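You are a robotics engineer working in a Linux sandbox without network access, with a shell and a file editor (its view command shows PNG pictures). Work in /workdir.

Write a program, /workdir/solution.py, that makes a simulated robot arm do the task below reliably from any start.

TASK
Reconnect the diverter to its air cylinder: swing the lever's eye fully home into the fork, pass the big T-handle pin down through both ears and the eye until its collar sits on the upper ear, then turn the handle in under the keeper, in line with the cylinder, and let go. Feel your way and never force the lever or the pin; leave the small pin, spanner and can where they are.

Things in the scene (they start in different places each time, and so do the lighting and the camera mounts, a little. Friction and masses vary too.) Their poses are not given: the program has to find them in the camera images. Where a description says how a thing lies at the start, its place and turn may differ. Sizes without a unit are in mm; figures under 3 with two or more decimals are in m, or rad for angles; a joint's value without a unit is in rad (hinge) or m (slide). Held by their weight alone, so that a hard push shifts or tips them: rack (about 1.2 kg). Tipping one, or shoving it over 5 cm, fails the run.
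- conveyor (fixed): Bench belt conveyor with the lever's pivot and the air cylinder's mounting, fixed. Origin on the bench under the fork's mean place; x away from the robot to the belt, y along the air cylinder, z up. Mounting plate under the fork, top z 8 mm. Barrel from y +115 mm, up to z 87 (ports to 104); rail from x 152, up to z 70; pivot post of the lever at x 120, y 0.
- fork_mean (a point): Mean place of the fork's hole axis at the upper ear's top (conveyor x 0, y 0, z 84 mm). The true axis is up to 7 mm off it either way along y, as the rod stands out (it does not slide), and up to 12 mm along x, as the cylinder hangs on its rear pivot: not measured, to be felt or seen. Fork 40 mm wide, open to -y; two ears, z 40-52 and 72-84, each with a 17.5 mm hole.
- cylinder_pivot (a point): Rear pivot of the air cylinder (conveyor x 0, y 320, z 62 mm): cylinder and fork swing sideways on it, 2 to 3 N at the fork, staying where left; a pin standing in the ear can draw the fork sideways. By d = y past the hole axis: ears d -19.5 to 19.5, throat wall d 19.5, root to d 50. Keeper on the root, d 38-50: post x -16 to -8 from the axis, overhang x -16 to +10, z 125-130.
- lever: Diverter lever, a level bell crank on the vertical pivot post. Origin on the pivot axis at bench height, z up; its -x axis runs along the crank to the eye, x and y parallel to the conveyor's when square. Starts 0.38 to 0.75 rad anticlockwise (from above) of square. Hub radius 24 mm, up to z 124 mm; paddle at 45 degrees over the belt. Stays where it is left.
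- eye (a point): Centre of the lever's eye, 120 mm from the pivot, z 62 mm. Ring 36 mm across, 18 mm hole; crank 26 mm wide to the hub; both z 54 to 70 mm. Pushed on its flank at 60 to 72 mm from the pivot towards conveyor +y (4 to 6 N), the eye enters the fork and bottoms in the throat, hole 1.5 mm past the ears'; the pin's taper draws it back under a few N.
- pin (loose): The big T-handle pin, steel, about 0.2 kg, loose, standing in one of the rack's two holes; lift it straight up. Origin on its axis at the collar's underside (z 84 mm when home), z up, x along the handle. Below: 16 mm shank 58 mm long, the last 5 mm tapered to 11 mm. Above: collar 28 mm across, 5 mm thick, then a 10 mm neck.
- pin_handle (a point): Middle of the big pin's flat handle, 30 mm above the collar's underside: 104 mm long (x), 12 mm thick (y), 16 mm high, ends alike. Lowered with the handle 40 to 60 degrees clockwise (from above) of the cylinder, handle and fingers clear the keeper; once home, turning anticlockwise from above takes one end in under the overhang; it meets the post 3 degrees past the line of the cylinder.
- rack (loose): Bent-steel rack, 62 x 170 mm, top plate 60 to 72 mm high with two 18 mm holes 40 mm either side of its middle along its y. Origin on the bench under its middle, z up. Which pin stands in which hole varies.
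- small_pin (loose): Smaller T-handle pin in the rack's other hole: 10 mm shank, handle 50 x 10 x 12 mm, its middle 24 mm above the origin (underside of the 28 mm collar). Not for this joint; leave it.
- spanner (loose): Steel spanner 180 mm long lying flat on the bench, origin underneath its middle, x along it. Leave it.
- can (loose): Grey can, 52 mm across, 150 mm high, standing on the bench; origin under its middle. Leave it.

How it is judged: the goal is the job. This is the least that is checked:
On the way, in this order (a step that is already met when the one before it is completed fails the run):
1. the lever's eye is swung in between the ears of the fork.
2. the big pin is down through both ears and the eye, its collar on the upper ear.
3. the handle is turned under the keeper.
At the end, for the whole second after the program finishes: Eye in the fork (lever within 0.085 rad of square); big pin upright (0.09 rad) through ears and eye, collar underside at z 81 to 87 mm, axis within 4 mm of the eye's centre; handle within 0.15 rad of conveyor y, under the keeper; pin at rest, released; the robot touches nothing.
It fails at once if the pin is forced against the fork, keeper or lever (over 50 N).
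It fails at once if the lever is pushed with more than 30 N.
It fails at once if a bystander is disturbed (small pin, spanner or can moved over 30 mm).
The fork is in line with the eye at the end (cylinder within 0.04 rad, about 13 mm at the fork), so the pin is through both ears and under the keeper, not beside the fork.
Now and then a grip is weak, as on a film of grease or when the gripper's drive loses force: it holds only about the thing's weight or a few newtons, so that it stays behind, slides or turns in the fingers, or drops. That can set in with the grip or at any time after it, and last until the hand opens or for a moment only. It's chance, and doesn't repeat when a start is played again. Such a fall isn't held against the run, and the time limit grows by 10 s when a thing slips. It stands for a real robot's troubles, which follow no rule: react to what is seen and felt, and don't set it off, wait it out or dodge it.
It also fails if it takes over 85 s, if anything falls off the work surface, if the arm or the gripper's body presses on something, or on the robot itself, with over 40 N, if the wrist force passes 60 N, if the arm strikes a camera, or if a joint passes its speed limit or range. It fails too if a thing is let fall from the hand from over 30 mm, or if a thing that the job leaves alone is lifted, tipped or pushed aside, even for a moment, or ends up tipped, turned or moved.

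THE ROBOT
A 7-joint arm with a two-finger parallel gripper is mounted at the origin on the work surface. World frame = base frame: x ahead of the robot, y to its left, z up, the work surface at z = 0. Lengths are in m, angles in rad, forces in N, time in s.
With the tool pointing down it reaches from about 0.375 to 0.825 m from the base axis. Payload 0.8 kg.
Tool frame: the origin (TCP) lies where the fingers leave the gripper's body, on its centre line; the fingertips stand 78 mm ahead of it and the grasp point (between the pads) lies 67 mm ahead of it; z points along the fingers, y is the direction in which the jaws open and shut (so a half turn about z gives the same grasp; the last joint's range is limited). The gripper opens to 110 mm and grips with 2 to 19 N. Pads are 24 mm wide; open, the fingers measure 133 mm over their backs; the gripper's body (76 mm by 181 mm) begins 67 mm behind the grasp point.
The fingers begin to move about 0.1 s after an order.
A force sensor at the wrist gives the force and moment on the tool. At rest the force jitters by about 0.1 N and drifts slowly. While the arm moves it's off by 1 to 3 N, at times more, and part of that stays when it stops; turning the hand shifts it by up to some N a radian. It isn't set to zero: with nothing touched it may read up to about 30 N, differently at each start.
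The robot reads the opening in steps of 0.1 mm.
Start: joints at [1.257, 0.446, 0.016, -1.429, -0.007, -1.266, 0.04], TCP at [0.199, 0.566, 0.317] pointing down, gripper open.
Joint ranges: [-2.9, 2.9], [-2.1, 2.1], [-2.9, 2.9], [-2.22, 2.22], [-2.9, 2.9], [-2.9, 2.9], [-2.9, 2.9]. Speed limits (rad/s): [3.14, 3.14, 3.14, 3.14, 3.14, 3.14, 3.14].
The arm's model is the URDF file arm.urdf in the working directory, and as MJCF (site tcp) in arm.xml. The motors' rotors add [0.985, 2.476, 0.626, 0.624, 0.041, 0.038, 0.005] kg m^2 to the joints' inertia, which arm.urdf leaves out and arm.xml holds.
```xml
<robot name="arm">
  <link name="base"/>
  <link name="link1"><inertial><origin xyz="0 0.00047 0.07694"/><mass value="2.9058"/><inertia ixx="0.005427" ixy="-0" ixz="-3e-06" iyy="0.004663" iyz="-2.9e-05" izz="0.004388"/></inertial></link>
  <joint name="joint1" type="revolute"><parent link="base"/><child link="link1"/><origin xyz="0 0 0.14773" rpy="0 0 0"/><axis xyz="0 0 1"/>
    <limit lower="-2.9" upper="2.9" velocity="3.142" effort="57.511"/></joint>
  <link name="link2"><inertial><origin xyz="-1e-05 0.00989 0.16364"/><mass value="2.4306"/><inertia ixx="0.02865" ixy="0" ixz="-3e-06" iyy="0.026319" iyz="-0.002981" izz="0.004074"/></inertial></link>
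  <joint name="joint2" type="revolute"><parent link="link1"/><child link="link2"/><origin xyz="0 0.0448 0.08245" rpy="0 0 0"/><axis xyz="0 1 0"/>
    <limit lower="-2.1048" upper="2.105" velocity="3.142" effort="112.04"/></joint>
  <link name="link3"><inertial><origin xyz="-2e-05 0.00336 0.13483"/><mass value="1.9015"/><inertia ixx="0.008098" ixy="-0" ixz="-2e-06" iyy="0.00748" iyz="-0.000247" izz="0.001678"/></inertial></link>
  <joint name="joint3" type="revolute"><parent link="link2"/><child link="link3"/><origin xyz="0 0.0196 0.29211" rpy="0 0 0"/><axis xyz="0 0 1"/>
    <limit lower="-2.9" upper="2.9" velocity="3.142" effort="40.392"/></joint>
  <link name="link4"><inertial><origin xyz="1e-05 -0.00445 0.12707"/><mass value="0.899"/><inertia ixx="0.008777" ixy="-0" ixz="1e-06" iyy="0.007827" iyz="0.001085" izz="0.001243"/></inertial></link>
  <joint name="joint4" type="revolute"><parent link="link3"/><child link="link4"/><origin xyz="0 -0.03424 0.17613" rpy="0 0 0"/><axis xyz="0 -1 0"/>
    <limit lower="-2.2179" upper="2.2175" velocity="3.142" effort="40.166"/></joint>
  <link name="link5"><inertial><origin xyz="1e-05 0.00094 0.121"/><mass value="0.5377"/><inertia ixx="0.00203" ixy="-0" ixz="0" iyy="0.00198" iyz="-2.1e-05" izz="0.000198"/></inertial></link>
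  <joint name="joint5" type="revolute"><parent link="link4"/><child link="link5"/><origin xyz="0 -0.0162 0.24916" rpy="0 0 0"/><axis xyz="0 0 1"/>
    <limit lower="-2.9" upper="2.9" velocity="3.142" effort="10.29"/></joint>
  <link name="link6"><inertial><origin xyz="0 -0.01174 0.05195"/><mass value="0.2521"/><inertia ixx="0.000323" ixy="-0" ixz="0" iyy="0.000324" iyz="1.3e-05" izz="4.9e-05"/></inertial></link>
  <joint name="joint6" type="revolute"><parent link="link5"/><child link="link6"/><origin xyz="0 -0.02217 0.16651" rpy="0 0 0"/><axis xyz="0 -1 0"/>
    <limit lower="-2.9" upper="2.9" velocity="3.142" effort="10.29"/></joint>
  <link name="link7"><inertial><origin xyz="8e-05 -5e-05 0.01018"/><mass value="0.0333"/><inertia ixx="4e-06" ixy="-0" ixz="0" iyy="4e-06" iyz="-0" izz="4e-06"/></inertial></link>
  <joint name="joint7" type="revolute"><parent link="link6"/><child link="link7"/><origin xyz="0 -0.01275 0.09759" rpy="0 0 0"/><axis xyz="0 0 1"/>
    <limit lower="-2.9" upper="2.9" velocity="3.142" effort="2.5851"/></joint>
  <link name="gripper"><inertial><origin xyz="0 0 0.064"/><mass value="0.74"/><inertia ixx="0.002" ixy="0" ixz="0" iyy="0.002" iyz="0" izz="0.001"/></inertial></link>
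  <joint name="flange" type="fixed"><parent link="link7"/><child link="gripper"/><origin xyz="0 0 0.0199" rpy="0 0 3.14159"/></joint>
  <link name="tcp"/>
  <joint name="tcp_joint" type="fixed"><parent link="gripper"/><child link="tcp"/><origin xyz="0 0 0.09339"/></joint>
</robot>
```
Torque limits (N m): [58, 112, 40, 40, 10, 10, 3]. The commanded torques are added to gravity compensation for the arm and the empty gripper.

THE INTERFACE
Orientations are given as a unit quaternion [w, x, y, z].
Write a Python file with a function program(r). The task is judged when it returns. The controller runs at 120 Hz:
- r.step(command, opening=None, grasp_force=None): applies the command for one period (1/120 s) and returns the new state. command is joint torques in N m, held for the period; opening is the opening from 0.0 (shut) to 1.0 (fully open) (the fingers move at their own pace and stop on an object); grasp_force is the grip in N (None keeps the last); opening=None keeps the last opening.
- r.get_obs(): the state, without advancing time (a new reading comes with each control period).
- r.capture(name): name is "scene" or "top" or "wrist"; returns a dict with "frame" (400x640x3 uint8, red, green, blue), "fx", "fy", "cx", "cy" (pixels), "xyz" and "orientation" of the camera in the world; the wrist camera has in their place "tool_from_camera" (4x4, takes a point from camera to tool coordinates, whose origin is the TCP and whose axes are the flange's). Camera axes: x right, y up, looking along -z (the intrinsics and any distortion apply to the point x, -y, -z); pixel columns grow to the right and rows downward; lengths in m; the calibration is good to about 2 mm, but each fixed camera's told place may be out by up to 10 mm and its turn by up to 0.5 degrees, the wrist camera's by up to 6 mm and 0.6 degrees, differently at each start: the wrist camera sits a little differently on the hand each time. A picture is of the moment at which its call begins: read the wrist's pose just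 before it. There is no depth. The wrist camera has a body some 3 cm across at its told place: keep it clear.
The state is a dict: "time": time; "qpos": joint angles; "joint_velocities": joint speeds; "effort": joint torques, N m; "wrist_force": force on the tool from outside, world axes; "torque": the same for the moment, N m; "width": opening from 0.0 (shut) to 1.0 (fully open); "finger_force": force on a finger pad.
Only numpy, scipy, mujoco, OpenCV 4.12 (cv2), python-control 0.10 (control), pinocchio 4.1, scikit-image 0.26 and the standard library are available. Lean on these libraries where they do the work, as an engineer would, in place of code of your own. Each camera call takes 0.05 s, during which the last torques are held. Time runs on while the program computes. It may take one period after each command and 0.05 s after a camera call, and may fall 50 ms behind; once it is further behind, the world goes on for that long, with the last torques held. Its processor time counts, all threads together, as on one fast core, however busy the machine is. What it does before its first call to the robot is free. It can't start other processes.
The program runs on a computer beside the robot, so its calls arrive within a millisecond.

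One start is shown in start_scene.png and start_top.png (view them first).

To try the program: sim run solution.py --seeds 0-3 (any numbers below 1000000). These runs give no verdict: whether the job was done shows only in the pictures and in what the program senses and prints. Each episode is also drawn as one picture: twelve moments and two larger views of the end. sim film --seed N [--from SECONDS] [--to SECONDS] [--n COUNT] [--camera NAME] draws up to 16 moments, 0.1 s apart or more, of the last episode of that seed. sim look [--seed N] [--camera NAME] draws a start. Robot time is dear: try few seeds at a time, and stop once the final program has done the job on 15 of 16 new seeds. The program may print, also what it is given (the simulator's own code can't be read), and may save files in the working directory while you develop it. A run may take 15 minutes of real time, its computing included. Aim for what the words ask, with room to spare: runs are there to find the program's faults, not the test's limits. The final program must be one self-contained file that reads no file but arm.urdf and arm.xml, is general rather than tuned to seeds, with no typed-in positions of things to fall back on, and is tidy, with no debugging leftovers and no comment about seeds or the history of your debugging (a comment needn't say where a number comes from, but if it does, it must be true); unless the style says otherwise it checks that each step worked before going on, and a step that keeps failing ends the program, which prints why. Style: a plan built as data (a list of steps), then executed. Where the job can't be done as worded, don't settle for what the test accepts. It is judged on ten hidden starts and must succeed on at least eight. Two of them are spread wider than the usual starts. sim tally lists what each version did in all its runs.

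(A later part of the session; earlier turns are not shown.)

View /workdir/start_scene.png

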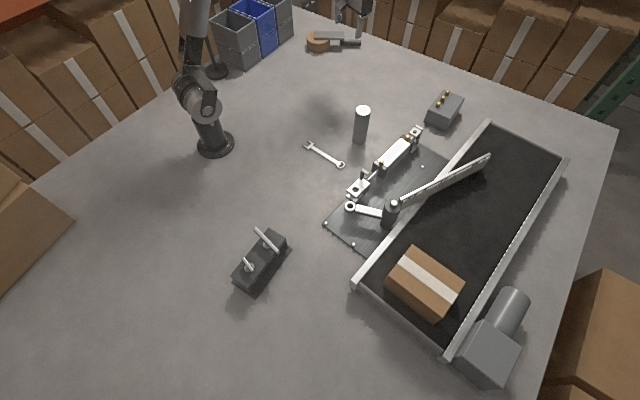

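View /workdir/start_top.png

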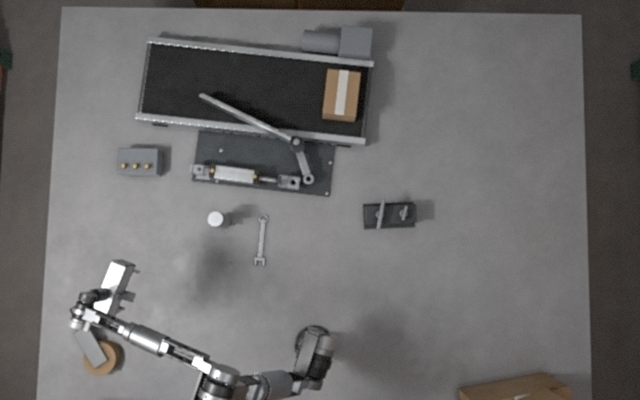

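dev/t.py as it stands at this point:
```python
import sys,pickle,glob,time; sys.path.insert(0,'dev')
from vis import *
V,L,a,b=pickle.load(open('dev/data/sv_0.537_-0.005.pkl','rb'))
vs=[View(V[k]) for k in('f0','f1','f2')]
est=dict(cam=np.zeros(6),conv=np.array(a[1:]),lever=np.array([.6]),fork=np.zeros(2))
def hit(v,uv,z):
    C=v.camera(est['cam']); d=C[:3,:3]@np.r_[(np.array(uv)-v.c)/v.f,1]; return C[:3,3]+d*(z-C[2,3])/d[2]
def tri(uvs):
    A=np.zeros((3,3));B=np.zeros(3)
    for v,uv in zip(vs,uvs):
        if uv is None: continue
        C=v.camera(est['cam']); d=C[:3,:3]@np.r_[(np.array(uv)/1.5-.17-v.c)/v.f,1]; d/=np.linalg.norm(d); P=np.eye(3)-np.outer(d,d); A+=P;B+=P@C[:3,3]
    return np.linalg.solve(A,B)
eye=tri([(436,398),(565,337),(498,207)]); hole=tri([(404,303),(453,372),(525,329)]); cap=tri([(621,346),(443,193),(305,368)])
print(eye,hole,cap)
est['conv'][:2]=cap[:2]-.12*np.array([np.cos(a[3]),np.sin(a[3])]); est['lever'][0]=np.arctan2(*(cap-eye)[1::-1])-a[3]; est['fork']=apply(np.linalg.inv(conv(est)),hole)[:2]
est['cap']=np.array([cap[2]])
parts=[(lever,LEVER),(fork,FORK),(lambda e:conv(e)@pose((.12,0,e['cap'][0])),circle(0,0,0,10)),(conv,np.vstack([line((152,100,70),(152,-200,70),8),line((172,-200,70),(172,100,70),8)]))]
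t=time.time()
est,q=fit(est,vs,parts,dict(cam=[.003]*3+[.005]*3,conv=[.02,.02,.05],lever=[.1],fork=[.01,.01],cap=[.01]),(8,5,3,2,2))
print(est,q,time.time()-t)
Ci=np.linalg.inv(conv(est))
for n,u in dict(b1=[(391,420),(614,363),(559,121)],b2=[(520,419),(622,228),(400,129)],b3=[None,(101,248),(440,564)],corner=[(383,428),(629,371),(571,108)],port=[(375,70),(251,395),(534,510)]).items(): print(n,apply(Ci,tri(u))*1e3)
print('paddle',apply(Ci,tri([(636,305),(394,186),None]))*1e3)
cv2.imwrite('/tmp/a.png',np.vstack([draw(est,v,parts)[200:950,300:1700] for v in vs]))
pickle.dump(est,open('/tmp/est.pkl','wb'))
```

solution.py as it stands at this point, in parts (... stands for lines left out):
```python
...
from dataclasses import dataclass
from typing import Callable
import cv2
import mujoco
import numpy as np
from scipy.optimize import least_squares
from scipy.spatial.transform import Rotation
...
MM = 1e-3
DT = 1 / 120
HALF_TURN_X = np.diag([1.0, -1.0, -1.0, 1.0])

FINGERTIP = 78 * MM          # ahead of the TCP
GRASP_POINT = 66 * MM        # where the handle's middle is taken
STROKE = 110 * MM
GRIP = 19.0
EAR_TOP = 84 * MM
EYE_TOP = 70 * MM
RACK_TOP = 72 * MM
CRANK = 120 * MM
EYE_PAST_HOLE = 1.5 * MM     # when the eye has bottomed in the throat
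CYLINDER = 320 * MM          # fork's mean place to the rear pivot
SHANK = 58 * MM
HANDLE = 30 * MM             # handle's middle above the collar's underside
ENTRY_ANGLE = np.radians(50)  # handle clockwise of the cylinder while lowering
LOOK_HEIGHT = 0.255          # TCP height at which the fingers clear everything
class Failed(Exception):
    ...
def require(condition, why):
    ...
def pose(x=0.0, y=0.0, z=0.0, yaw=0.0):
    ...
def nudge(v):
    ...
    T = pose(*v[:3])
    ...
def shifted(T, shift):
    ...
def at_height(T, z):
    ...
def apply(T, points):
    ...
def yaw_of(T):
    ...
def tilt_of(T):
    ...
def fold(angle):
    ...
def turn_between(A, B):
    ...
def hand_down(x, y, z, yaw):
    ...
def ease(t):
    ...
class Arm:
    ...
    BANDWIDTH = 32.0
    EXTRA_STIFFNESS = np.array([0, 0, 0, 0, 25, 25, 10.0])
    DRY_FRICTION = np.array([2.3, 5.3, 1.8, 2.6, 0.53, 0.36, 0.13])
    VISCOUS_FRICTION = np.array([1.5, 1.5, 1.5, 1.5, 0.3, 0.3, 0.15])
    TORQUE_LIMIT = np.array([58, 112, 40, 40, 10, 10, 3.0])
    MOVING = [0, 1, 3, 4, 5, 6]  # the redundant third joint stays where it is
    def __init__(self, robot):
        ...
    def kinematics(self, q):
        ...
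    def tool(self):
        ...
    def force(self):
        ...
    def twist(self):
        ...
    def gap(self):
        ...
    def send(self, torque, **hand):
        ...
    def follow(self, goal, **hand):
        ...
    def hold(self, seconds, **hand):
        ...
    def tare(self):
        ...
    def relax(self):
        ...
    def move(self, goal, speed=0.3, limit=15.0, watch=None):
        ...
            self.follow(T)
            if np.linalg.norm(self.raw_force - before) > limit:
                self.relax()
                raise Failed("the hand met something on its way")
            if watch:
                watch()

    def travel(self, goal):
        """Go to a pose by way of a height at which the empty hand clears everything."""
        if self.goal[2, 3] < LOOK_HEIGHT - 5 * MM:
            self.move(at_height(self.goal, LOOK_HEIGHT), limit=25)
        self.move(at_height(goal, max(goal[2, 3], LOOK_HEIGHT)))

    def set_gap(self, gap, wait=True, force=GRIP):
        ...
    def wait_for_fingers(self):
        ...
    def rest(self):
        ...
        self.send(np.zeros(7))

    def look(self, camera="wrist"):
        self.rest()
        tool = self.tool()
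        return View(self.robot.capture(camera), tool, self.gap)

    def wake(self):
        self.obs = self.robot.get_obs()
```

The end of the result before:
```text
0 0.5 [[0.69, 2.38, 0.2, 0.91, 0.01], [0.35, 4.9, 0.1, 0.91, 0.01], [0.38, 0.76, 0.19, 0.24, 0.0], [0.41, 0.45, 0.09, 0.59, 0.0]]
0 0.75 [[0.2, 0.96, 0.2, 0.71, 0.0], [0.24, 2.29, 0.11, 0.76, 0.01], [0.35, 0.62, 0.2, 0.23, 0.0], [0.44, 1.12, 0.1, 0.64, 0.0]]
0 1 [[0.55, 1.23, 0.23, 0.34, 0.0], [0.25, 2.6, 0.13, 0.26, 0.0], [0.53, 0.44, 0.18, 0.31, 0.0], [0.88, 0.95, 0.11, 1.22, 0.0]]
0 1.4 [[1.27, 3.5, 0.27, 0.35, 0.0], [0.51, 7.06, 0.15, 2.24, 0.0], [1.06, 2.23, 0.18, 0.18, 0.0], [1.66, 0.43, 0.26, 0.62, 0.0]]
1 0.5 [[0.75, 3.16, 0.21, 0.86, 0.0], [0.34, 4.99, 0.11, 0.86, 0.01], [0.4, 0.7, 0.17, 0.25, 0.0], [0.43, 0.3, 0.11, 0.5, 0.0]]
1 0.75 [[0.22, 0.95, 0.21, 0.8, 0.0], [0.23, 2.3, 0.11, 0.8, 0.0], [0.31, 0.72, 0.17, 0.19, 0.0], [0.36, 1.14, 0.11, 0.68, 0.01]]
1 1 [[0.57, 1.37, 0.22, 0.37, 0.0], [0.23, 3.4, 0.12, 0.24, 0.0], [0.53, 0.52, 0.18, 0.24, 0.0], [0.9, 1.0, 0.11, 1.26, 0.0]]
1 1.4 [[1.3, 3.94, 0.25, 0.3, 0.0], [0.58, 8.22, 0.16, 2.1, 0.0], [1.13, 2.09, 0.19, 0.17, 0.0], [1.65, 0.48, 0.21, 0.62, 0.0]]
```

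```bash
cd /workdir; python - <<'E'
s=open('solution.py').read()
s=s[:s.index("\n    def wake(self)")]
s+='''

# ---------------------------------------------------------------- pictures

class View:
    """One picture with the pose it was taken from."""

    def __init__(self, shot, tool, gap):
        self.tool, self.gap = tool, gap
        self.focal = np.array([shot["fx"], shot["fy"]])
        self.centre = np.array([shot["cx"], shot["cy"]])
        if "tool_from_camera" in shot:
            told = tool @ shot["tool_from_camera"]
        else:
            told = pose(*shot["xyz"])
            told[:3, :3] = Rotation.from_quat(shot["orientation"], scalar_first=True).as_matrix()
        self.told = told @ HALF_TURN_X
        self.frame = shot["frame"]
        self.grey = cv2.cvtColor(self.frame, cv2.COLOR_RGB2GRAY).astype(np.float32)
        self.sharp, self.soft = self.gradient(0.8), self.gradient(1.6)

    def gradient(self, blur):
        image = cv2.GaussianBlur(np.sqrt(self.grey), (0, 0), blur)
        return np.dstack([cv2.Sobel(image, -1, 1, 0), cv2.Sobel(image, -1, 0, 1)]) / 8

    def project(self, camera, points):
        local = (points - camera[:3, 3]) @ camera[:3, :3]
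        return local[..., :2] / local[..., 2:] * self.focal + self.centre

    def outline(self, camera, place, shape):
        """The edges of a shape not hidden by the hand, with their pixels and inward normals."""
        edges = shape(apply(np.linalg.inv(place), camera[:3, 3]) / MM) if callable(shape) else shape
        points = apply(place, edges[:, :3] * MM)
        pixels = self.project(camera, points)
        along = self.project(camera, points + edges[:, 3:] @ place[:3, :3].T * MM) - pixels
        normals = along[:, ::-1] * (1, -1) / (np.linalg.norm(along, axis=1)[:, None] + 1e-9)
        seen = np.all((pixels > 4) & (pixels < (635, 350)), axis=1)
        to_tool, half = np.linalg.inv(self.tool), self.gap / 2 / MM
        for side in (1, 1, 1), (1, -1, 1):
            eye, local = (apply(to_tool, p) / MM * side for p in (camera[:3, 3], points))
            seen &= ~hidden(eye, local, (-14, half - 1, 50), (14, half + 12, 80))
            seen &= ~hidden(eye, local, (-20, half, 0), (20, half + 22, 52))
        return edges[seen, :3] * MM, pixels[seen], normals[seen]


def edge_strength(gradient, pixels, normals):
    """Contrast across edges. Steel is mostly the brighter side; the reverse counts half."""
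    pixels = pixels.astype(np.float32)
    slope = cv2.remap(gradient, pixels, None, cv2.INTER_LINEAR)
    slope = slope[..., 0] * normals[..., 0] + slope[..., 1] * normals[..., 1]
    return np.maximum(slope, -0.5 * slope)


def hidden(eye, points, low, high):
    """Which points a box hides from the eye."""
    ray = points - eye + 1e-9
    a, b = (low - eye) / ray, (high - eye) / ray
    near, far = np.minimum(a, b).max(axis=1), np.maximum(a, b).min(axis=1)
    return (near < far) & (near < 0.99)


# ---------------------------------------------------------------- edge models
# A shape is rows of (point, tangent), the part lying to the tangent's left as seen
# from the camera, or a function that gives those rows for a place of the eye.

def line(a, b, step=3.0):
    a, b = np.array(a, float), np.array(b, float)
    length = np.linalg.norm(b - a)
    n = max(2, int(length / step))
    return np.c_[a + (np.arange(n)[:, None] + 0.5) / n * (b - a), np.tile((b - a) / length, (n, 1))]


def circle(x, y, z, radius, n=24, hole=False):
    angle = np.arange(n) * 2 * np.pi / n
    c, s, sense = np.cos(angle), np.sin(angle), -1 if hole else 1
    return np.c_[x + radius * c, y + radius * s, np.full(n, z), -sense * s, sense * c, np.zeros(n)]


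def box_silhouette(eye, low, high):
    middle, half = np.add(low, high) / 2, np.subtract(high, low) / 2
    faces = {(axis, sign): sign * (eye - middle)[axis] > half[axis]
             for axis in range(3) for sign in (-1, 1)}
    lines = []
    for (i, si), front in faces.items():
        for (j, sj), also_front in faces.items():
            if front and not also_front and i != j:
                a, b = si * np.eye(3)[i], sj * np.eye(3)[j]
                centre, run = middle + (a + b) * half, np.cross(a, b) * (half - 1.5)
                lines.append(line(centre - run, centre + run, 4.0 if run[0] else 1.5))
    return np.vstack(lines)


def rod_silhouette(eye, radius, bottom, top):
    side = radius * np.array([-eye[1], eye[0]]) / np.hypot(*eye[:2])
    return np.vstack([line((*side, bottom), (*side, top)), line((*-side, top), (*-side, bottom))])


HANDLE_BOX = np.array([-51.7, -5.7, 22.3]), np.array([51.7, 5.7, 37.7])


def standing_pin(eye, more=()):
    below = np.vstack([circle(0, 0, 5, 13.8, 40), *more])
    below = below[~hidden(eye, below[:, :3], HANDLE_BOX[0] - 1, HANDLE_BOX[1] + 1)]
    return np.vstack([box_silhouette(eye, *HANDLE_BOX), below])


def whole_pin(eye):
    shank = rod_silhouette(eye, 8, -53, -3)
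    shank = shank[~hidden(eye, shank[:, :3], (-12, -12, 0), (12, 12, 5))]
    return standing_pin(eye, [shank])


POST = np.vstack([circle(120, 0, 141.5, 9.8),                    # cap of the pivot post
                  circle(-26, -119, 13, 5.5, 10), circle(84, -119, 13, 5.5, 10)])  # plate bolts
RAIL = np.vstack([line((152, -40, 70), (152, -200, 70), 10), line((172, -200, 70), (172, 60, 70), 10)])
LEVER_ARM = np.vstack([line((-98, -12.7, 70), (-40, -12.7, 70)), line((-40, 12.7, 70), (-98, 12.7, 70))])
LEVER = np.vstack([LEVER_ARM, circle(-120, 0, 70, 17.7, 32), circle(-120, 0, 70, 9.2, 20, hole=True)])
FORK = np.vstack([circle(0, 0, 84, 9, 24, hole=True), line((-19, -19.5, 84), (19, -19.5, 84), 2),
                  line((20, -19, 84), (20, 48, 84), 2), line((-20, 30, 84), (-20, -19, 84), 2)])


# An estimate is a dict: "camera" (wrist camera's mounting error), "conveyor" (x, y, yaw),
# "lever" (angle from square), "fork" (x, y on the conveyor), "pin" (change to a guessed pose).

def conveyor_at(estimate):
    x, y, yaw = estimate["conveyor"]
    return pose(x, y, 0, yaw)


def lever_at(estimate):
    return conveyor_at(estimate) @ pose(CRANK, 0, 0, estimate["lever"][0])


def fork_at(estimate):
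    x, y = estimate["fork"]
    return conveyor_at(estimate) @ pose(x, y, 0, np.arctan2(x, CYLINDER - y))


def fit(estimate, views, parts, freedom, reaches=(5, 3, 2)):
    """Move the entries named in `freedom` (their spreads) until the parts lie on image edges.

    Returns the new estimate and, for each part, the share of its edges that were found.
    """
    cuts = np.cumsum([len(spread) for spread in freedom.values()])[:-1]
    spread = np.concatenate(list(freedom.values()))
    start = np.concatenate([estimate[name] for name in freedom])

    def unpack(x):
        return {**estimate, **dict(zip(freedom, np.split(start + x * spread, cuts)))}

    def match(trial, reach):
        offsets, matches = np.arange(-reach, reach + 0.1, 0.25), []
        for view in views:
            camera = view.told @ nudge(trial["camera"])
            for k, (place, shape) in enumerate(parts):
                points, pixels, normals = view.outline(camera, place(trial), shape)
                if len(points):
                    across = pixels[:, None] + offsets[:, None] * normals[:, None]
                    g = edge_strength(view.sharp, across, normals[:, None])
                    peak = (g[:, 1:-1] >= g[:, 2:]) & (g[:, 1:-1] > g[:, :-2])
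                    g = g[:, 1:-1] * peak * np.exp(-0.5 * (offsets[1:-1] / reach) ** 2)
                    found = (normals * pixels).sum(axis=1) + offsets[1:-1][g.argmax(axis=1)]
                    weight = np.minimum(g.max(axis=1) / 0.5, 1) * (g.max(axis=1) > 0.1)
                    matches.append((view, k, points, normals, found, weight))
        require(matches, "the part is out of the picture")
        return matches

    def misses(x):
        trial = unpack(x)
        error, places = nudge(trial["camera"]), [place(trial) for place, _ in parts]
        return [(view.project(view.told @ error, apply(places[k], points)) * normals).sum(axis=1) - found
                for view, k, points, normals, found, _ in matches]

    def residuals(x):
        miss = np.concatenate(misses(x))
        cauchy = np.sign(miss) * scale * np.sqrt(weights * np.log1p((miss / scale) ** 2))
        return np.r_[cauchy, x]

    x = np.zeros(len(start))
    for reach in reaches:
        matches, scale = match(unpack(x), reach), reach / 4
        weights = np.concatenate([m[-1] for m in matches])
        x = least_squares(residuals, x, max_nfev=6).x
    hits, totals = np.zeros(len(parts)), np.zeros(len(parts))
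    for (_, k, *_, weight), miss in zip(matches, misses(x)):
        hits[k] += np.sum((abs(miss) < 1) & (weight > 0))
        totals[k] += len(miss)
    return unpack(x), hits / np.maximum(totals, 1)


def shift_grid(reach, step):
    n = round(reach / step)
    x, y = np.mgrid[-n:n + 1, -n:n + 1] * step
    return np.dstack([x, y, 0 * x])


def scan(view, camera_error, place, shape, shifts):
    """How much of a shape's outline is in the picture, for every shift of the shape."""
    camera = view.told @ nudge(camera_error)
    points, _, normals = view.outline(camera, place, shape)
    if not len(points):
        return np.zeros(shifts.shape[:-1], np.float32)
    local = ((apply(place, points) - camera[:3, 3]) @ camera[:3, :3]).astype(np.float32)
    local = local + (shifts.reshape(-1, 1, 3) @ camera[:3, :3]).astype(np.float32)
    pixels = local[..., :2] / local[..., 2:] * view.focal.astype(np.float32) + view.centre.astype(np.float32)
    strength = edge_strength(view.soft, pixels, normals.astype(np.float32))
    return np.minimum(strength, 0.4).sum(axis=1).reshape(shifts.shape[:-1])


def peak_of(scores):
    return np.unravel_index(np.argmax(scores), np.shape(scores))


def fit_fixture(conveyor, views):
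    """Conveyor, lever, fork and camera error from views with the hand turned differently."""
    estimate = dict(camera=np.zeros(6), conveyor=np.array(conveyor), fork=np.zeros(2))
    shifts, angles = shift_grid(45 * MM, 2.5 * MM), np.arange(0.2, 0.95, 0.04)
    rows, offsets, by_angle = [], [], 0
    for view in views:
        fixed = scan(view, np.zeros(6), conveyor_at(estimate), np.vstack([POST, RAIL]), shifts)
        scores = fixed + np.array([scan(view, np.zeros(6), lever_at({**estimate, "lever": [a]}),
                                        LEVER[::2], shifts) * 2 for a in angles])
        by_angle = by_angle + scores.max(axis=(1, 2))
        offsets.append(shifts[peak_of(scores)[1:]][:2])
        rows.append(np.c_[np.eye(2), -view.told[:2, :2]])
    solution = np.linalg.lstsq(np.vstack(rows), np.concatenate(offsets))[0]
    estimate["conveyor"][:2] += solution[:2]
    estimate["camera"][:2] = solution[2:]
    estimate["lever"] = angles[[by_angle.argmax()]]
    freedom = dict(camera=[0.003] * 3 + [0.005] * 3, conveyor=[0.02, 0.02, 0.05], lever=[0.1])
    parts = [(conveyor_at, POST), (conveyor_at, RAIL), (lever_at, LEVER)]
    estimate, _ = fit(estimate, views, parts, freedom, (7, 4))
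    estimate["fork"] = scan_fork(estimate, views)
    estimate, found = fit(estimate, views, parts + [(fork_at, FORK)],
                          dict(freedom, fork=[0.01, 0.01]), (4, 2.5, 2))
    require(min(found[2:]) > 0.5, f"lever and fork not recognised (edges found: {found.round(2)})")
    return estimate


def scan_fork(estimate, views):
    shifts, centred = shift_grid(18 * MM, 1.5 * MM), conveyor_at(estimate)
    scores = sum(scan(v, estimate["camera"], centred, FORK, shifts @ centred[:3, :3].T) for v in views)
    return shifts[peak_of(scores)][:2]


def refit_joint(estimate, view):
    """Lever and fork once more, after either may have moved."""
    angles = np.arange(-0.12, 0.9, 0.015)
    scores = [scan(view, estimate["camera"], lever_at({**estimate, "lever": [a]}), LEVER_ARM,
                   np.zeros((1, 3))) for a in angles]
    estimate = dict(estimate, lever=angles[[np.argmax(scores)]], fork=scan_fork(estimate, [view]))
    estimate, found = fit(estimate, [view], [(lever_at, LEVER_ARM), (fork_at, FORK)],
                          dict(lever=[0.05], fork=[0.005, 0.005]), (3, 2))
    require(min(found) > 0.45, f"lever and fork not recognised (edges found: {found.round(2)})")
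    return estimate


def fit_pin(estimate, views, guess, shape, spread, reaches=(5, 3, 2)):
    """The pin's pose near a guess, and the share of its edges that were found."""
    def pin_at(trial):
        return guess @ pose(z=HANDLE) @ nudge(trial["pin"]) @ pose(z=-HANDLE)

    estimate, found = fit(dict(estimate, pin=np.zeros(6)), views, [(pin_at, shape)],
                          dict(pin=spread), reaches)
    return pin_at(estimate), found[0]


def scan_standing_pin(estimate, view, near, reach):
    """The best place and turn for an upright pin at the height of `near`."""
    shifts, yaws = shift_grid(reach, 2.5 * MM), np.arange(0, np.pi, np.pi / 36)
    scores = [scan(view, estimate["camera"], pose(*near, yaw), lambda eye: standing_pin(eye)[::2], shifts)
              for yaw in yaws]
    k, *cell = peak_of(scores)
    return pose(*(near + shifts[tuple(cell)]), yaws[k])


# ---------------------------------------------------------------- the bench from the fixed cameras

CELL = 4 * MM
BENCH = np.moveaxis(np.mgrid[-0.1:1.25:CELL, -0.85:0.95:CELL], 0, -1)
# Rectangles (x0, x1, y0, y1, brightness): plate, rails, belt, parcel, barrel, fork.
CONVEYOR_SKETCH = [(-33, 152, -125, 340, -0.6), (152, 432, -225, 570, 0.3), (172, 412, -225, 570, -1),
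                   (220, 380, -180, -65, 0.2), (-22, 22, 135, 270, 0.4), (-20, 20, -20, 50, 0.1)]


def from_above(view, height, cells=BENCH):
    """Log brightness of a level plane, resampled on a grid of the bench."""
    pixels = view.project(view.told, np.dstack([cells, np.full(cells.shape[:2], height)]))
    return cv2.remap(np.log(view.grey + 20), pixels.astype(np.float32), None, cv2.INTER_LINEAR,
                     borderMode=cv2.BORDER_REPLICATE)


def find_conveyor(view):
    image, grid, middle = from_above(view, 60 * MM), shift_grid(0.44, CELL), np.array([0.2, 0.17, 0])

    def best_match(yaw):
        turn = pose(yaw=yaw)[:3, :3]
        x, y, _ = np.moveaxis((grid @ turn + middle) / MM, -1, 0)
        sketch = np.zeros_like(x)
        for x0, x1, y0, y1, shade in CONVEYOR_SKETCH:
            inside = np.minimum(np.minimum(x - x0, x1 - x), np.minimum(y - y0, y1 - y))
            sketch += np.clip(inside * MM / CELL + 0.5, 0, 1) * (shade - sketch)
        scores = cv2.matchTemplate(image, sketch.astype(np.float32), cv2.TM_CCOEFF_NORMED)
        cell = np.add(peak_of(scores), len(grid) // 2)
        return scores.max(), *(BENCH[tuple(cell)] - (turn @ middle)[:2]), yaw

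    yaw = max(map(best_match, np.arange(-0.84, 0.85, 0.06)))[3]
    score, *conveyor = max(map(best_match, yaw + np.arange(-0.04, 0.041, 0.01)))
    require(score > 0.35, "the conveyor is not to be seen")
    return conveyor


def rack_likeness(view, cells):
    """Two parallel edges a rack's width apart with a bright handle over either hole."""
    def offset(image, shift):
        return cv2.warpAffine(image, np.c_[np.eye(2), shift[::-1] / CELL], image.shape[::-1],
                              flags=cv2.INTER_LINEAR | cv2.WARP_INVERSE_MAP, borderMode=cv2.BORDER_REPLICATE)

    def smear(image, along, across, reach):
        grid = shift_grid(reach, CELL)[..., :2]
        kernel = np.clip(1 - abs(grid @ across) / CELL, 0, 1) * (abs(grid @ along) <= reach)
        return cv2.dilate(cv2.filter2D(image, -1, kernel / kernel.sum()), np.ones((3, 3)))

    def both_sides(image, shift):
        return np.minimum(offset(image, shift), offset(image, -shift))

    plate, handles = from_above(view, RACK_TOP, cells), from_above(view, RACK_TOP + HANDLE, cells)
    axes = [pose(yaw=yaw)[:2, :2].T for yaw in np.arange(0, np.pi, np.pi / 24)]
    bars = np.max([smear(np.clip(handles + both_sides(-handles, 12 * MM * v), -0.2, 0.25), u, v, 24 * MM)
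                   for u, v in axes], axis=0).clip(0)
    scores = []
    for u, v in axes:
        step = np.minimum(abs(offset(plate, CELL * u) - offset(plate, -CELL * u)), 0.2)
        scores.append(both_sides(smear(step, v, u, 60 * MM), 32 * MM * u) * both_sides(bars, 40 * MM * v))
    return np.sqrt(np.max(scores, axis=0).clip(0))


def likely_places(scores, cells, count=3):
    places = []
    for _ in range(count):
        places.append(cells[peak_of(scores)])
        scores = scores * (np.linalg.norm(cells - places[-1], axis=2) > 0.1)
    return places


def find_rack(views, conveyor):
    """Places where the rack may stand, the likeliest first."""
    cells = BENCH[60:240, 20:-40]
    x, y = np.moveaxis((cells - conveyor[:2]) @ pose(yaw=conveyor[2])[:2, :2], -1, 0) / MM
    on_conveyor = ((x > -50) & (y > -140) & (y < 370)) | ((x > 130) & (y > -240) & (y < 600))
    in_reach = abs(np.linalg.norm(cells, axis=2) - 0.58) < 0.26
    scores = sum(cv2.GaussianBlur(cv2.dilate(rack_likeness(view, cells), np.ones((7, 7))), (0, 0), 2)
                 for view in views)
    return likely_places(scores * in_reach * ~on_conveyor, cells)
'''
open('solution.py','w').write(s)
E
cat > dev/util.py <<'E'
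import sys,pickle,glob,time; sys.path.insert(0,'/workdir')
from solution import *
np.set_printoptions(precision=4,suppress=True,linewidth=170)
def mk(c):
    T=np.eye(4)
    if 'R' in c: T[:3,:3]=c['R'];T[:3,3]=c['p']
    return View(c,T,c.get('width',1)*.11)
def draw(v,cam,parts,k=3):
    im=cv2.resize(v.frame[...,::-1],None,fx=k,fy=k,interpolation=cv2.INTER_CUBIC)
    for pl,E in parts:
        p,uv,n=v.outline(v.told@nudge(cam),pl,E)
        for a in uv: cv2.circle(im,tuple(((a+.5)*k).astype(int).tolist()),1,(0,255,0),-1)
    return im
E
cat > dev/t.py <<'E'
from util import *
V,L,a,b=pickle.load(open('dev/data/sv_0.537_-0.005.pkl','rb'))
V={k:mk(v) for k,v in V.items()}
t=time.time();c=find_conveyor(V['top']);print(c,time.time()-t)
R=find_rack([V['top'],V['scene']],c);print(R,time.time()-t)
e=fit_fixture(c,[V[k] for k in('f0','f1','f2')]);print(e,time.time()-t)
print(refit_joint(e,V['f1']),time.time()-t)
ims=[]
for k in('r0','r1'):
    g=scan_standing_pin(e,V[k],np.r_[R[0],.072],.08); P,q=fit_pin(e,[V[k]],g,standing_pin,[.005,.005,.003,.01,.01,.1]); print(g[:3,3],P[:3,2:].T,yaw_of(P),q,time.time()-t)
P,q=fit_pin(e,[V['r0'],V['r1']],g,standing_pin,[.005,.005,.005,.01,.01,.1]); print(P[:3,2:].T,yaw_of(P),q)
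cv2.imwrite('/tmp/a.png',np.hstack([draw(V[k],e['camera'],[(P,standing_pin)],5)[700:1500,1000:2000] for k in('r0','r1')]))
E
python dev/t.py
```

View /tmp/a.png

```text
[np.float64(0.5369556340813333), np.float64(-0.002573275533885158), np.float64(-0.2100000000000006)] 0.2703120708465576
[array([ 0.468, -0.398]), array([0.508, 0.102]), array([ 0.632, -0.178])] 0.7263941764831543
{'camera': array([-0.0029, -0.0043,  0.0012, -0.0022,  0.0072,  0.0033]), 'conveyor': array([ 0.5245,  0.0008, -0.1899]), 'fork': array([0.0068, 0.0062]), 'lever': array([0.5946])} 1.0497663021087646
{'camera': array([-0.0029, -0.0043,  0.0012, -0.0022,  0.0072,  0.0033]), 'conveyor': array([ 0.5245,  0.0008, -0.1899]), 'fork': array([0.0068, 0.0061]), 'lever': array([0.5918])} 1.0789332389831543
[ 0.4655 -0.3605  0.072 ] [[ 0.0023 -0.0059  1.    ]
 [ 0.4651 -0.357   0.0661]] 0.3509810259997468 0.6701030927835051 1.4323382377624512
[ 0.463  -0.3605  0.072 ] [[-0.0046 -0.0063  1.    ]
 [ 0.4624 -0.3589  0.0638]] 0.33399903263045533 0.7311827956989247 1.7805204391479492
[[ 0.0013 -0.0082  1.    ]
 [ 0.4646 -0.3589  0.0686]] 0.34308411725742743 0.6157894736842106
```

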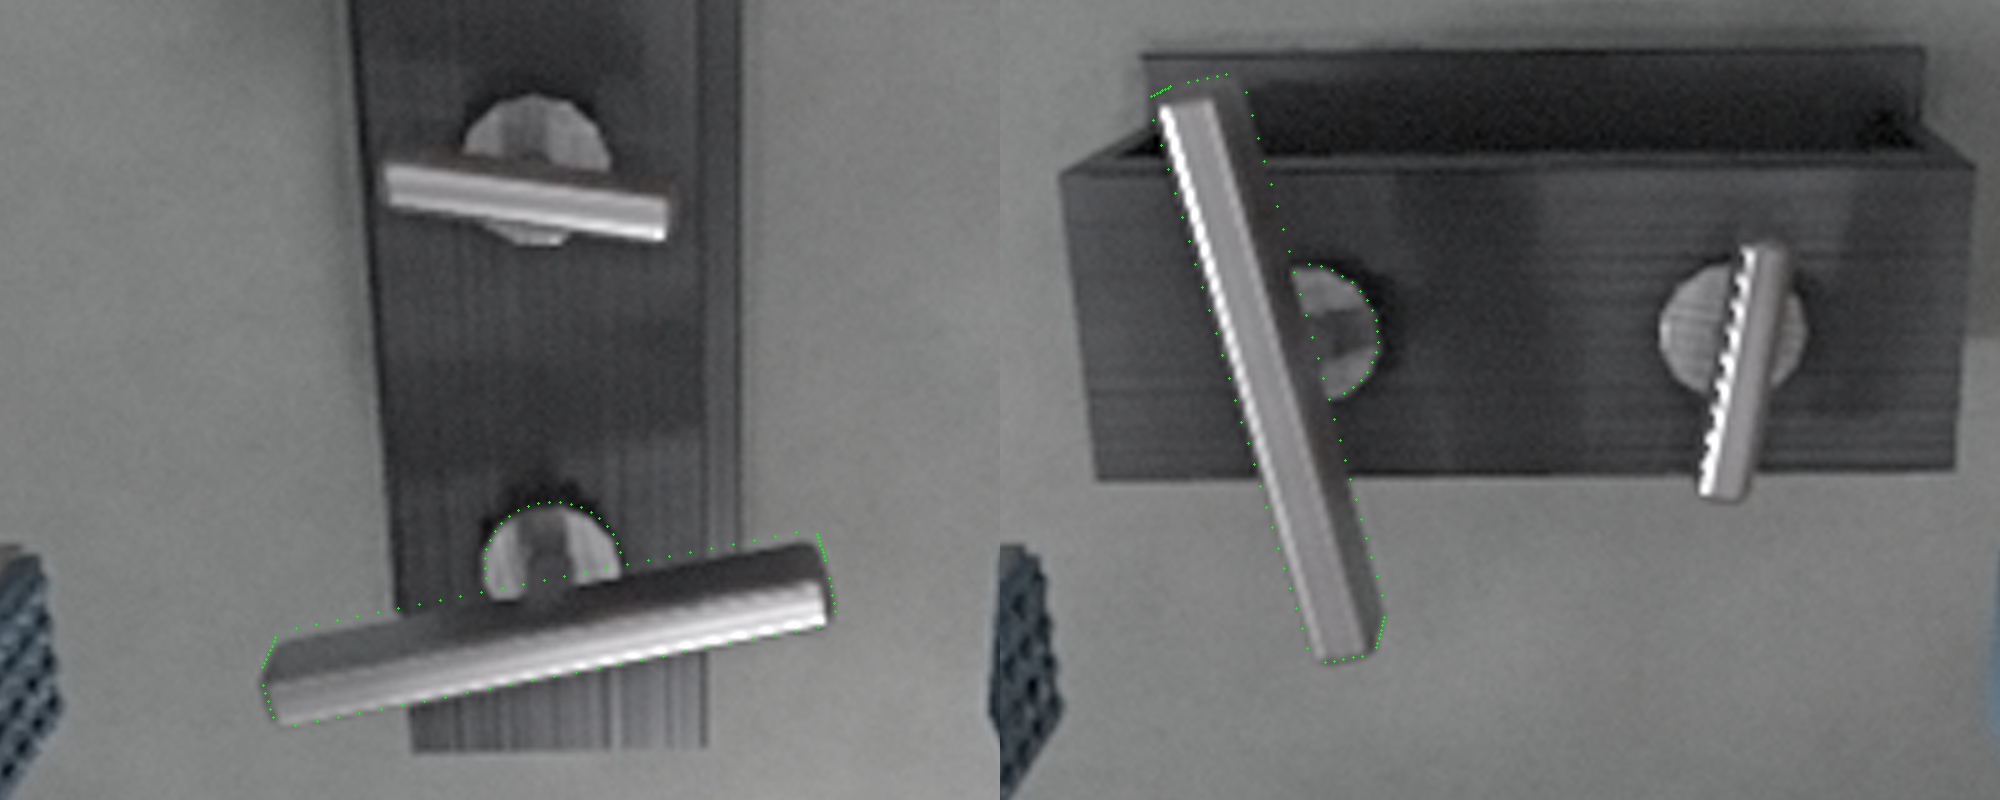

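```bash
cd /workdir; python - <<'E'
s=open('solution.py').read()
a=s.index("def box_silhouette"); b=s.index("def rod_silhouette")
s=s[:a]+'''def rounded_box(eye, low, high, radius=2.0):
    """Silhouette of a box with rounded edges, and the rim of its most upward face."""
    middle, half = np.add(low, high) / 2, np.subtract(high, low) / 2 - radius
    faces = {(axis, sign): sign * (eye - middle)[axis] > half[axis]
             for axis in range(3) for sign in (-1, 1)}
    top = abs(eye - middle).argmax()
    lines = []
    for (i, si), front in faces.items():
        for (j, sj), also_front in faces.items():
            if front and i != j and (i == top or not also_front):
                a, b = si * np.eye(3)[i], sj * np.eye(3)[j]
                run = np.cross(a, b) * half
                points = line(middle + (a + b) * half - run, middle + (a + b) * half + run,
                              4.0 if run[0] else 1.5)
                out = a + b if also_front else np.cross(run, eye - points[0, :3])
                points[:, :3] += radius * out / np.linalg.norm(out)
                lines.append(points)
    return np.vstack(lines)


'''+s[b:]
s=s.replace("box_silhouette(eye, *","rounded_box(eye, *").replace("np.array([-51.7, -5.7, 22.3]), np.array([51.7, 5.7, 37.7])","np.array([-52.0, -6, 22]), np.array([52.0, 6, 38])")
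s=s.replace("RACK_TOP = 72 * MM","RACK_TOP = 68 * MM           # roughly; the pin's height is measured")
s=s.replace('''    def travel(self''','''    def feel(self, path, length, speed, resistance, give=False, watch=None):
        """Follow path(0..length), slowing to a halt as resistance() rises to 1.

        With `give` the hand also yields to sideways forces. Returns the distance gone.
        """
        gone, rate, stalled = 0.0, 0.0, 0.0
        aside, drift = np.zeros(3), np.zeros(3)
        while gone < length - 0.004 * speed and stalled < 0.25:
            load = resistance()
            wanted = min(speed * np.clip(1 - load, -0.5, 1), 8 * (length - gone) + 0.1 * speed)
            rate += 0.3 * (wanted - rate)
            gone += rate * DT
            stalled = stalled + DT if load > 0.8 else max(stalled - DT, 0)
            if give:
                push = self.force * (1, 1, 0)
                excess = push * np.clip(1 - 1.5 / (np.linalg.norm(push) + 1e-9), 0, 1)
                drift += 0.3 * (np.clip(2.5 * MM * excess, -0.012, 0.012) - drift)
                aside += drift * DT
            self.follow(shifted(path(gone), aside))
            if np.linalg.norm(self.force) > 25 or np.linalg.norm(aside) > 15 * MM:
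                self.relax()
                raise Failed("too much resistance")
            if watch:
                watch()
        return gone

    def slide(self, shift, speed, push, give=False, watch=None):
        """Feel along a straight line with at most `push` newtons. Returns the distance left."""
        start, length = self.goal, np.linalg.norm(shift)
        way = np.asarray(shift) / (length + 1e-12)
        return length - self.feel(lambda s: shifted(start, s * way), length, speed,
                                  lambda: -self.force @ way / push, give, watch)

    def travel(self''')
s+='''

# ---------------------------------------------------------------- the job

UPRIGHT_SPREAD = [0.005, 0.005, 0.005, 0.01, 0.01, 0.1]
IN_HAND_SPREAD = [0.005, 0.0005, 0.005, 0.005, 0.1, 0.005]


class Job:
    """What is known about the scene, and the steps that change it."""

    def __init__(self, robot):
        self.arm = Arm(robot)
        self.estimate = None
        self.conveyor = None     # rough pose, from the top camera
        self.rack_places = []
        self.pin = None          # last known pose of the pin
        self.held = None         # the pin in the tool frame while it is gripped

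    # What is known

    def hole(self):
        return fork_at(self.estimate) @ pose(z=EAR_TOP)

    def eye(self):
        return lever_at(self.estimate) @ pose(-CRANK, 0, EYE_TOP)

    def home_angle(self):
        return -np.arcsin((self.estimate["fork"][1] + EYE_PAST_HOLE) / CRANK)

    def handle_error(self):
        """How far anticlockwise the handle has yet to turn."""
        return fold(yaw_of(self.hole()) + np.pi / 2 - yaw_of(self.pin))

    def pin_in_fork(self):
        if self.pin is None:
            return False
        tip = apply(self.pin, (0, 0, -SHANK)) - self.hole()[:3, 3]
        return np.linalg.norm(tip[:2]) < 10 * MM and tip[2] < -6 * MM and tilt_of(self.pin) < 0.35

    def pin_outside_fork(self):
        return not self.pin_in_fork()

    def hand_for(self, pin):
        return pin @ np.linalg.inv(self.held)

    def look_at(self, point, yaw, back=55 * MM):
        """A wrist picture with the point well clear of the fingers."""
        self.arm.travel(hand_down(*point[:2], LOOK_HEIGHT, yaw) @ pose(-back))
        return self.arm.look()

    def check_grip(self):
        require(8 * MM < self.arm.gap < 17 * MM, "the handle is not between the fingers")

    def see_held_pin(self):
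        """Measure how the pin sits in the fingers. Returns how far its tip has slipped."""
        self.check_grip()
        view = self.arm.look()
        guesses = [view.tool @ self.held @ pose(z=HANDLE) @ nudge((0, 0, dz, 0, tilt, 0)) @ pose(z=-HANDLE)
                   for dz, tilt in [(0, 0), (-0.008, 0), (0.008, 0), (0, 0.15), (0, -0.15)]]
        best = 0
        for guess in guesses:
            pin, found = fit_pin(self.estimate, [view], guess, whole_pin, IN_HAND_SPREAD)
            if found > best:
                self.pin, best = pin, found
            if best > 0.7:
                break
        print("held", best, (np.linalg.inv(view.tool) @ self.pin)[:3, 2:].T.round(4).tolist())
        before, self.held = self.held, np.linalg.inv(view.tool) @ self.pin
        return np.linalg.norm(apply(self.held, (0, 0, -SHANK)) - apply(before, (0, 0, -SHANK)))

    # Steps

    def survey(self):
        self.arm.set_gap(STROKE, wait=False)
        views = [self.arm.look("top"), self.arm.look("scene")]
        self.conveyor = find_conveyor(views[0])
        self.rack_places = find_rack(views, self.conveyor)

    def measure_fixture(self):
        x, y, yaw = self.conveyor
        middle = apply(pose(x, y, 0, yaw), (45 * MM, -20 * MM, 0))
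        views = [self.look_at(middle, yaw + turn, 35 * MM) for turn in (1.45, 0, -1.45)]
        self.estimate = fit_fixture(self.conveyor, views)
        print(self.estimate)

    def fork_off_line(self):
        return abs(self.estimate["fork"][0]) > 0.8 * MM

    def centre_fork(self):
        """Close the jaws on the upper ear, which swings the fork onto the eye's arc."""
        arm, (x, y) = self.arm, self.estimate["fork"]
        arc = CRANK * (1 - np.cos(self.home_angle()))
        grip = conveyor_at(self.estimate) @ hand_down(arc, y + 8 * MM, EYE_TOP + 5 * MM + FINGERTIP, -np.pi / 2)
        arm.set_gap(54 * MM + 2 * abs(x), wait=False)
        arm.travel(grip)
        arm.move(shifted(grip, (0, 0, 15 * MM)))
        arm.tare()
        require(arm.slide((0, 0, -15 * MM), 0.04, 8) < MM, "a finger came down on the fork")
        arm.set_gap(30 * MM, force=12)
        width = arm.gap
        arm.set_gap(56 * MM)
        print("fork width", width, arm.force)
        require(abs(width - 40 * MM) < 2.5 * MM, "the jaws did not close on the fork")
        self.estimate["fork"] = np.array([arc, y])

    def swing_lever(self):
        """Push the crank's flank with the shut fingers until the eye bottoms in the throat."""
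        arm, radius, clearance = self.arm, 68 * MM, 0.13
        start = self.estimate["lever"][0] + clearance

        def hand(arc):
            lever = lever_at({**self.estimate, "lever": [start - arc / radius]})
            return lever @ hand_down(-radius, -23 * MM, 60 * MM + FINGERTIP, 0)

        def pushing():
            return arm.force @ arm.goal[:3, 1]

        arm.move(at_height(arm.goal, LOOK_HEIGHT), limit=25)
        arm.set_gap(0, wait=False)
        arm.travel(hand(0))
        arm.move(shifted(hand(0), (0, 0, 18 * MM)))
        arm.tare()
        require(arm.slide((0, 0, -18 * MM), 0.04, 8) < MM, "the fingers came down on the crank")
        home = (start - self.home_angle()) * radius
        gone = arm.feel(hand, max(home - 6 * MM, 0), 0.035, lambda: pushing() / 15)
        gone += arm.feel(lambda arc: hand(gone + arc), home - gone + 10 * MM, 0.016, lambda: pushing() / 15)
        print("lever", gone - home, arm.force)
        arm.move(hand(gone - 6 * MM), limit=25)

    def check_lever(self):
        hole = self.hole()
        view = self.look_at(apply(hole, (15 * MM, 0, 0)), yaw_of(hole))
        self.estimate = refit_joint(self.estimate, view)
        short = (self.estimate["lever"][0] - self.home_angle()) * CRANK
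        print("short", short, self.estimate["fork"])
        require(short < 2.5 * MM, f"the eye is {short / MM:.1f} mm short of home")

    def find_pin(self):
        """Look for the pin standing in the fork or in the rack."""
        self.arm.set_gap(STROKE, wait=False)
        places = [(self.pin[:3, 3], 15 * MM)] if self.pin_in_fork() else []
        places += [(np.r_[place, RACK_TOP], 75 * MM) for place in self.rack_places]
        for place, reach in places:
            first = self.look_at(place, np.arctan2(place[1], place[0]) / 2, 70 * MM)
            guess = scan_standing_pin(self.estimate, first, place, reach)
            pin, found = fit_pin(self.estimate, [first], guess, standing_pin, UPRIGHT_SPREAD)
            print("pin", found, pin[:3, 3], yaw_of(pin))
            if found > 0.5:
                pin = pin @ pose(yaw=0.4 + fold(yaw_of(pin) - 0.4) - yaw_of(pin))
                second = self.look_at(pin[:3, 3], yaw_of(pin), 0)
                self.pin, found = fit_pin(self.estimate, [first, second], pin, standing_pin, UPRIGHT_SPREAD)
                print("pin", found, self.pin[:3, 3], yaw_of(self.pin))
                if found > 0.5:
                    return
        raise Failed("the pin is not standing in the rack or the fork")

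    def grip_pin(self):
        arm = self.arm
        self.held = pose(z=GRASP_POINT + HANDLE) @ HALF_TURN_X
        grasp = hand_down(*apply(self.pin, (0, 0, HANDLE)) + (0, 0, GRASP_POINT), yaw_of(self.pin))
        arm.set_gap(36 * MM, wait=False)
        arm.travel(grasp)
        arm.move(shifted(grasp, (0, 0, 28 * MM)))
        arm.wait_for_fingers()
        arm.tare()
        require(arm.slide((0, 0, -28 * MM), 0.05, 8) < MM, "a finger came down on the handle")
        arm.set_gap(0)
        print("grip", arm.gap, arm.force, arm.obs["finger_force"])
        self.see_held_pin()

    def lift_pin(self):
        """Draw the pin straight up, making sure half way that it comes along."""
        arm = self.arm
        require(arm.slide((0, 0, 35 * MM), 0.06, 14, True, self.check_grip) < MM, "the pin sticks in the rack")
        print("lift", arm.force)
        require(self.see_held_pin() < 4 * MM, "the pin slips in the fingers")
        require(arm.slide((0, 0, 30 * MM), 0.08, 14, True, self.check_grip) < MM, "the pin sticks in the rack")

    def carry_pin(self):
        arm = self.arm
        entry = self.hole() @ pose(yaw=np.pi / 2 - ENTRY_ANGLE)
        above = self.hand_for(shifted(entry, (0, 0, SHANK + 30 * MM)))
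        arm.move(at_height(arm.goal, above[2, 3]), watch=self.check_grip)
        arm.move(above, 0.25, watch=self.check_grip)
        self.see_held_pin()
        arm.move(self.hand_for(shifted(entry, (0, 0, SHANK + 5 * MM))), watch=self.check_grip)

    def enter_ear(self):
        arm = self.arm
        arm.tare()
        left = arm.slide((0, 0, -16 * MM), 0.02, 7, True, self.check_grip)
        print("ear", left, arm.force)
        self.see_held_pin()
        require(self.pin_in_fork(), "the pin's tip missed the hole in the upper ear")

    def seat_pin(self):
        """Draw the fork over the eye if need be, then feel down until the collar sits."""
        arm = self.arm
        across = self.hole()[:3, 0]
        off = (self.eye()[:3, 3] - self.pin[:3, 3]) @ across
        print("off", off)
        if abs(off) > 1.5 * MM:
            arm.slide(off * across, 0.01, 7, watch=self.check_grip)
        depth = self.pin[2, 3] - EAR_TOP
        arm.slide((0, 0, -max(depth - 4 * MM, 0)), 0.03, 12, True, self.check_grip)
        left = arm.slide((0, 0, -8 * MM), 0.012, 8, True, self.check_grip)
        print("seat", left, arm.force)
        arm.move(shifted(arm.goal, (0, 0, 0.5 * MM)))
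        self.see_held_pin()
        height = self.pin[2, 3] - EAR_TOP
        print("height", height)
        require(abs(height) < 2.5 * MM, f"the collar stopped {height / MM:.1f} mm above the ear")

    def turn_handle(self):
        arm, start, axis = self.arm, self.arm.goal, pose(*self.pin[:3, 3])
        angle = self.handle_error()
        sense, twist = np.sign(angle), arm.twist

        def hand(turned):
            return axis @ pose(yaw=sense * turned) @ np.linalg.inv(axis) @ start

        left = abs(angle) - arm.feel(hand, abs(angle), 0.6, lambda: -sense * (arm.twist - twist) / 0.6,
                                     True, self.check_grip)
        print("turn", left, arm.force, arm.twist)
        self.pin = arm.tool() @ self.held
        require(left < 0.06, "the handle would not turn under the keeper")

    def let_go(self):
        self.arm.hold(0.15)
        self.arm.set_gap(36 * MM)
        self.held = None
        self.arm.move(at_height(self.arm.goal, LOOK_HEIGHT))

    def inspect(self):
        views = [self.arm.look(), self.look_at(self.pin[:3, 3], yaw_of(self.arm.goal))]
        self.pin, found = fit_pin(self.estimate, views, self.pin, standing_pin, UPRIGHT_SPREAD)
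        offset = self.pin[:3, 3] - at_height(self.eye(), EAR_TOP)[:3, 3]
        print("final", found, offset, self.handle_error(), tilt_of(self.pin))
        require(found > 0.4 and np.linalg.norm(offset[:2]) < 4 * MM and abs(offset[2]) < 3 * MM,
                "the pin is not seen home in the fork")
        require(abs(self.handle_error()) < 0.08, "the handle is not in line with the cylinder")


@dataclass
class Step:
    action: Callable
    needed: Callable = lambda job: True


PLAN = [Step(Job.survey), Step(Job.measure_fixture), Step(Job.centre_fork, Job.fork_off_line),
        Step(Job.swing_lever), Step(Job.check_lever), Step(Job.find_pin), Step(Job.grip_pin),
        Step(Job.lift_pin), Step(Job.carry_pin), Step(Job.enter_ear), Step(Job.seat_pin),
        Step(Job.turn_handle), Step(Job.let_go), Step(Job.inspect)]


def program(r):
    job = Job(r)
    try:
        for step in PLAN:
            if step.needed(job):
                print(f"{job.arm.obs['time']:5.1f} s  {step.action.__name__}")
                step.action(job)
    except Failed as why:
        print("stopped:", why)
    job.arm.rest()
'''
open('solution.py','w').write(s)
E
cat > dev/run.py <<'E'
import sys,pickle,time; sys.path.insert(0,'/workdir')
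import numpy as np, solution as S
def program(r):
    log=[];shots=[];jobs=[]
    class W:
        def get_obs(s): return r.get_obs()
        def step(s,t,**k):
            o=r.step(t,**k); A=jobs[0].arm
            log.append(np.r_[o['time'],A.q_goal,o['qpos'],o['joint_velocities'],t,o['wrist_force'],o['torque'],o['width'],o['finger_force'],A.goal[:3,3],A.force]); return o
        def capture(s,n):
            J=jobs[0]; T=J.arm.tool(); c=r.capture(n)
            shots.append(dict(c,name=n,p=T[:3,3],R=T[:3,:3],width=J.arm.obs['width'],t=J.arm.obs['time'],est=J.estimate and dict(J.estimate),pin=J.pin,held=J.held)); return c
    init=S.Job.__init__
    def i2(s,rr): jobs.append(s); init(s,rr)
    S.Job.__init__=i2
    try: S.program(W())
    finally:
        c=jobs[0].conveyor; f=f"dev/data/run_{c[0]:.3f}_{c[1]:.3f}.pkl"; print(f)
        pickle.dump((shots,np.array(log),c),open(f,'wb'))
E
python dev/t.py | tail -8 && sim run dev/run.py --seeds 0
```

```text
{'camera': array([-0.0029, -0.0043,  0.0012, -0.0022,  0.0072,  0.0033]), 'conveyor': array([ 0.5245,  0.0008, -0.1899]), 'fork': array([0.0068, 0.0062]), 'lever': array([0.5946])} 0.9293079376220703
{'camera': array([-0.0029, -0.0043,  0.0012, -0.0022,  0.0072,  0.0033]), 'conveyor': array([ 0.5245,  0.0008, -0.1899]), 'fork': array([0.0068, 0.0061]), 'lever': array([0.5918])} 0.9528062343597412
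[ 0.4665 -0.358   0.072 ] [[-0.0021  0.0053  1.    ]
 [ 0.4651 -0.3584  0.0704]] 0.34291009803604167 0.7213114754098361 1.3592605590820312
[ 0.464  -0.3605  0.072 ] [[-0.0058  0.0003  1.    ]
 [ 0.4629 -0.3591  0.0661]] 0.3299360056095296 0.6666666666666666 1.7939388751983643
[[-0.0032  0.0088  1.    ]
 [ 0.4652 -0.3594  0.0719]] 0.3444050287984575 0.6816326530612244
seed 0: ran (25.1 s, 1.05 s of it while the program computed)
  peaks (forces smoothed over 0.04 s; joint_speed as a share of its limit): {'wrist_N': 12.65, 'joint_speed': 0.74}
  printed:
      0.0 s  survey
      0.3 s  measure_fixture
    {'camera': array([-0.00318107, -0.00462503,  0.00127512, -0.0037441 ,  0.00819909,
            0.00315095]), 'conveyor': array([ 0.52461579,  0.00111713, -0.19071076]), 'fork': array([0.0067029, 0.0060557]), 'lever': array([0.5964439])}
      6.4 s  centre_fork
    fork width 0.04005426074289877 [-0.04877497 -0.13214898  0.02132845]
      9.3 s  swing_lever
    lever 0.0047745234645363566 [ -2.17436754 -13.16483739  -2.27577457]
     16.9 s  check_lever
    short 6.837159167988049e-06 [0.00046291 0.00599127]
     18.3 s  find_pin
    pin 0.6949152542372882 [ 0.46499098 -0.35802539  0.06193288] 0.34080781950109723
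    pin 0.5887096774193549 [ 0.46410543 -0.3592969   0.06634074] 0.3221739157796311
     20.9 s  grip_pin
    grip 0.011897305171158052 [ 0.2048371  -1.04808601  0.47679941] 18.99367868900299
    held 0.7254901960784313 [[0.2053, 0.0005, -0.9787], [-0.0062, 0.0001, 0.0956]]
     23.1 s  lift_pin
    stopped: the handle is not between the fingers
    dev/data/run_0.537_-0.003.pkl
seed 0 drawn, picture: /workdir/pics/film_4_0.png
1 run
```

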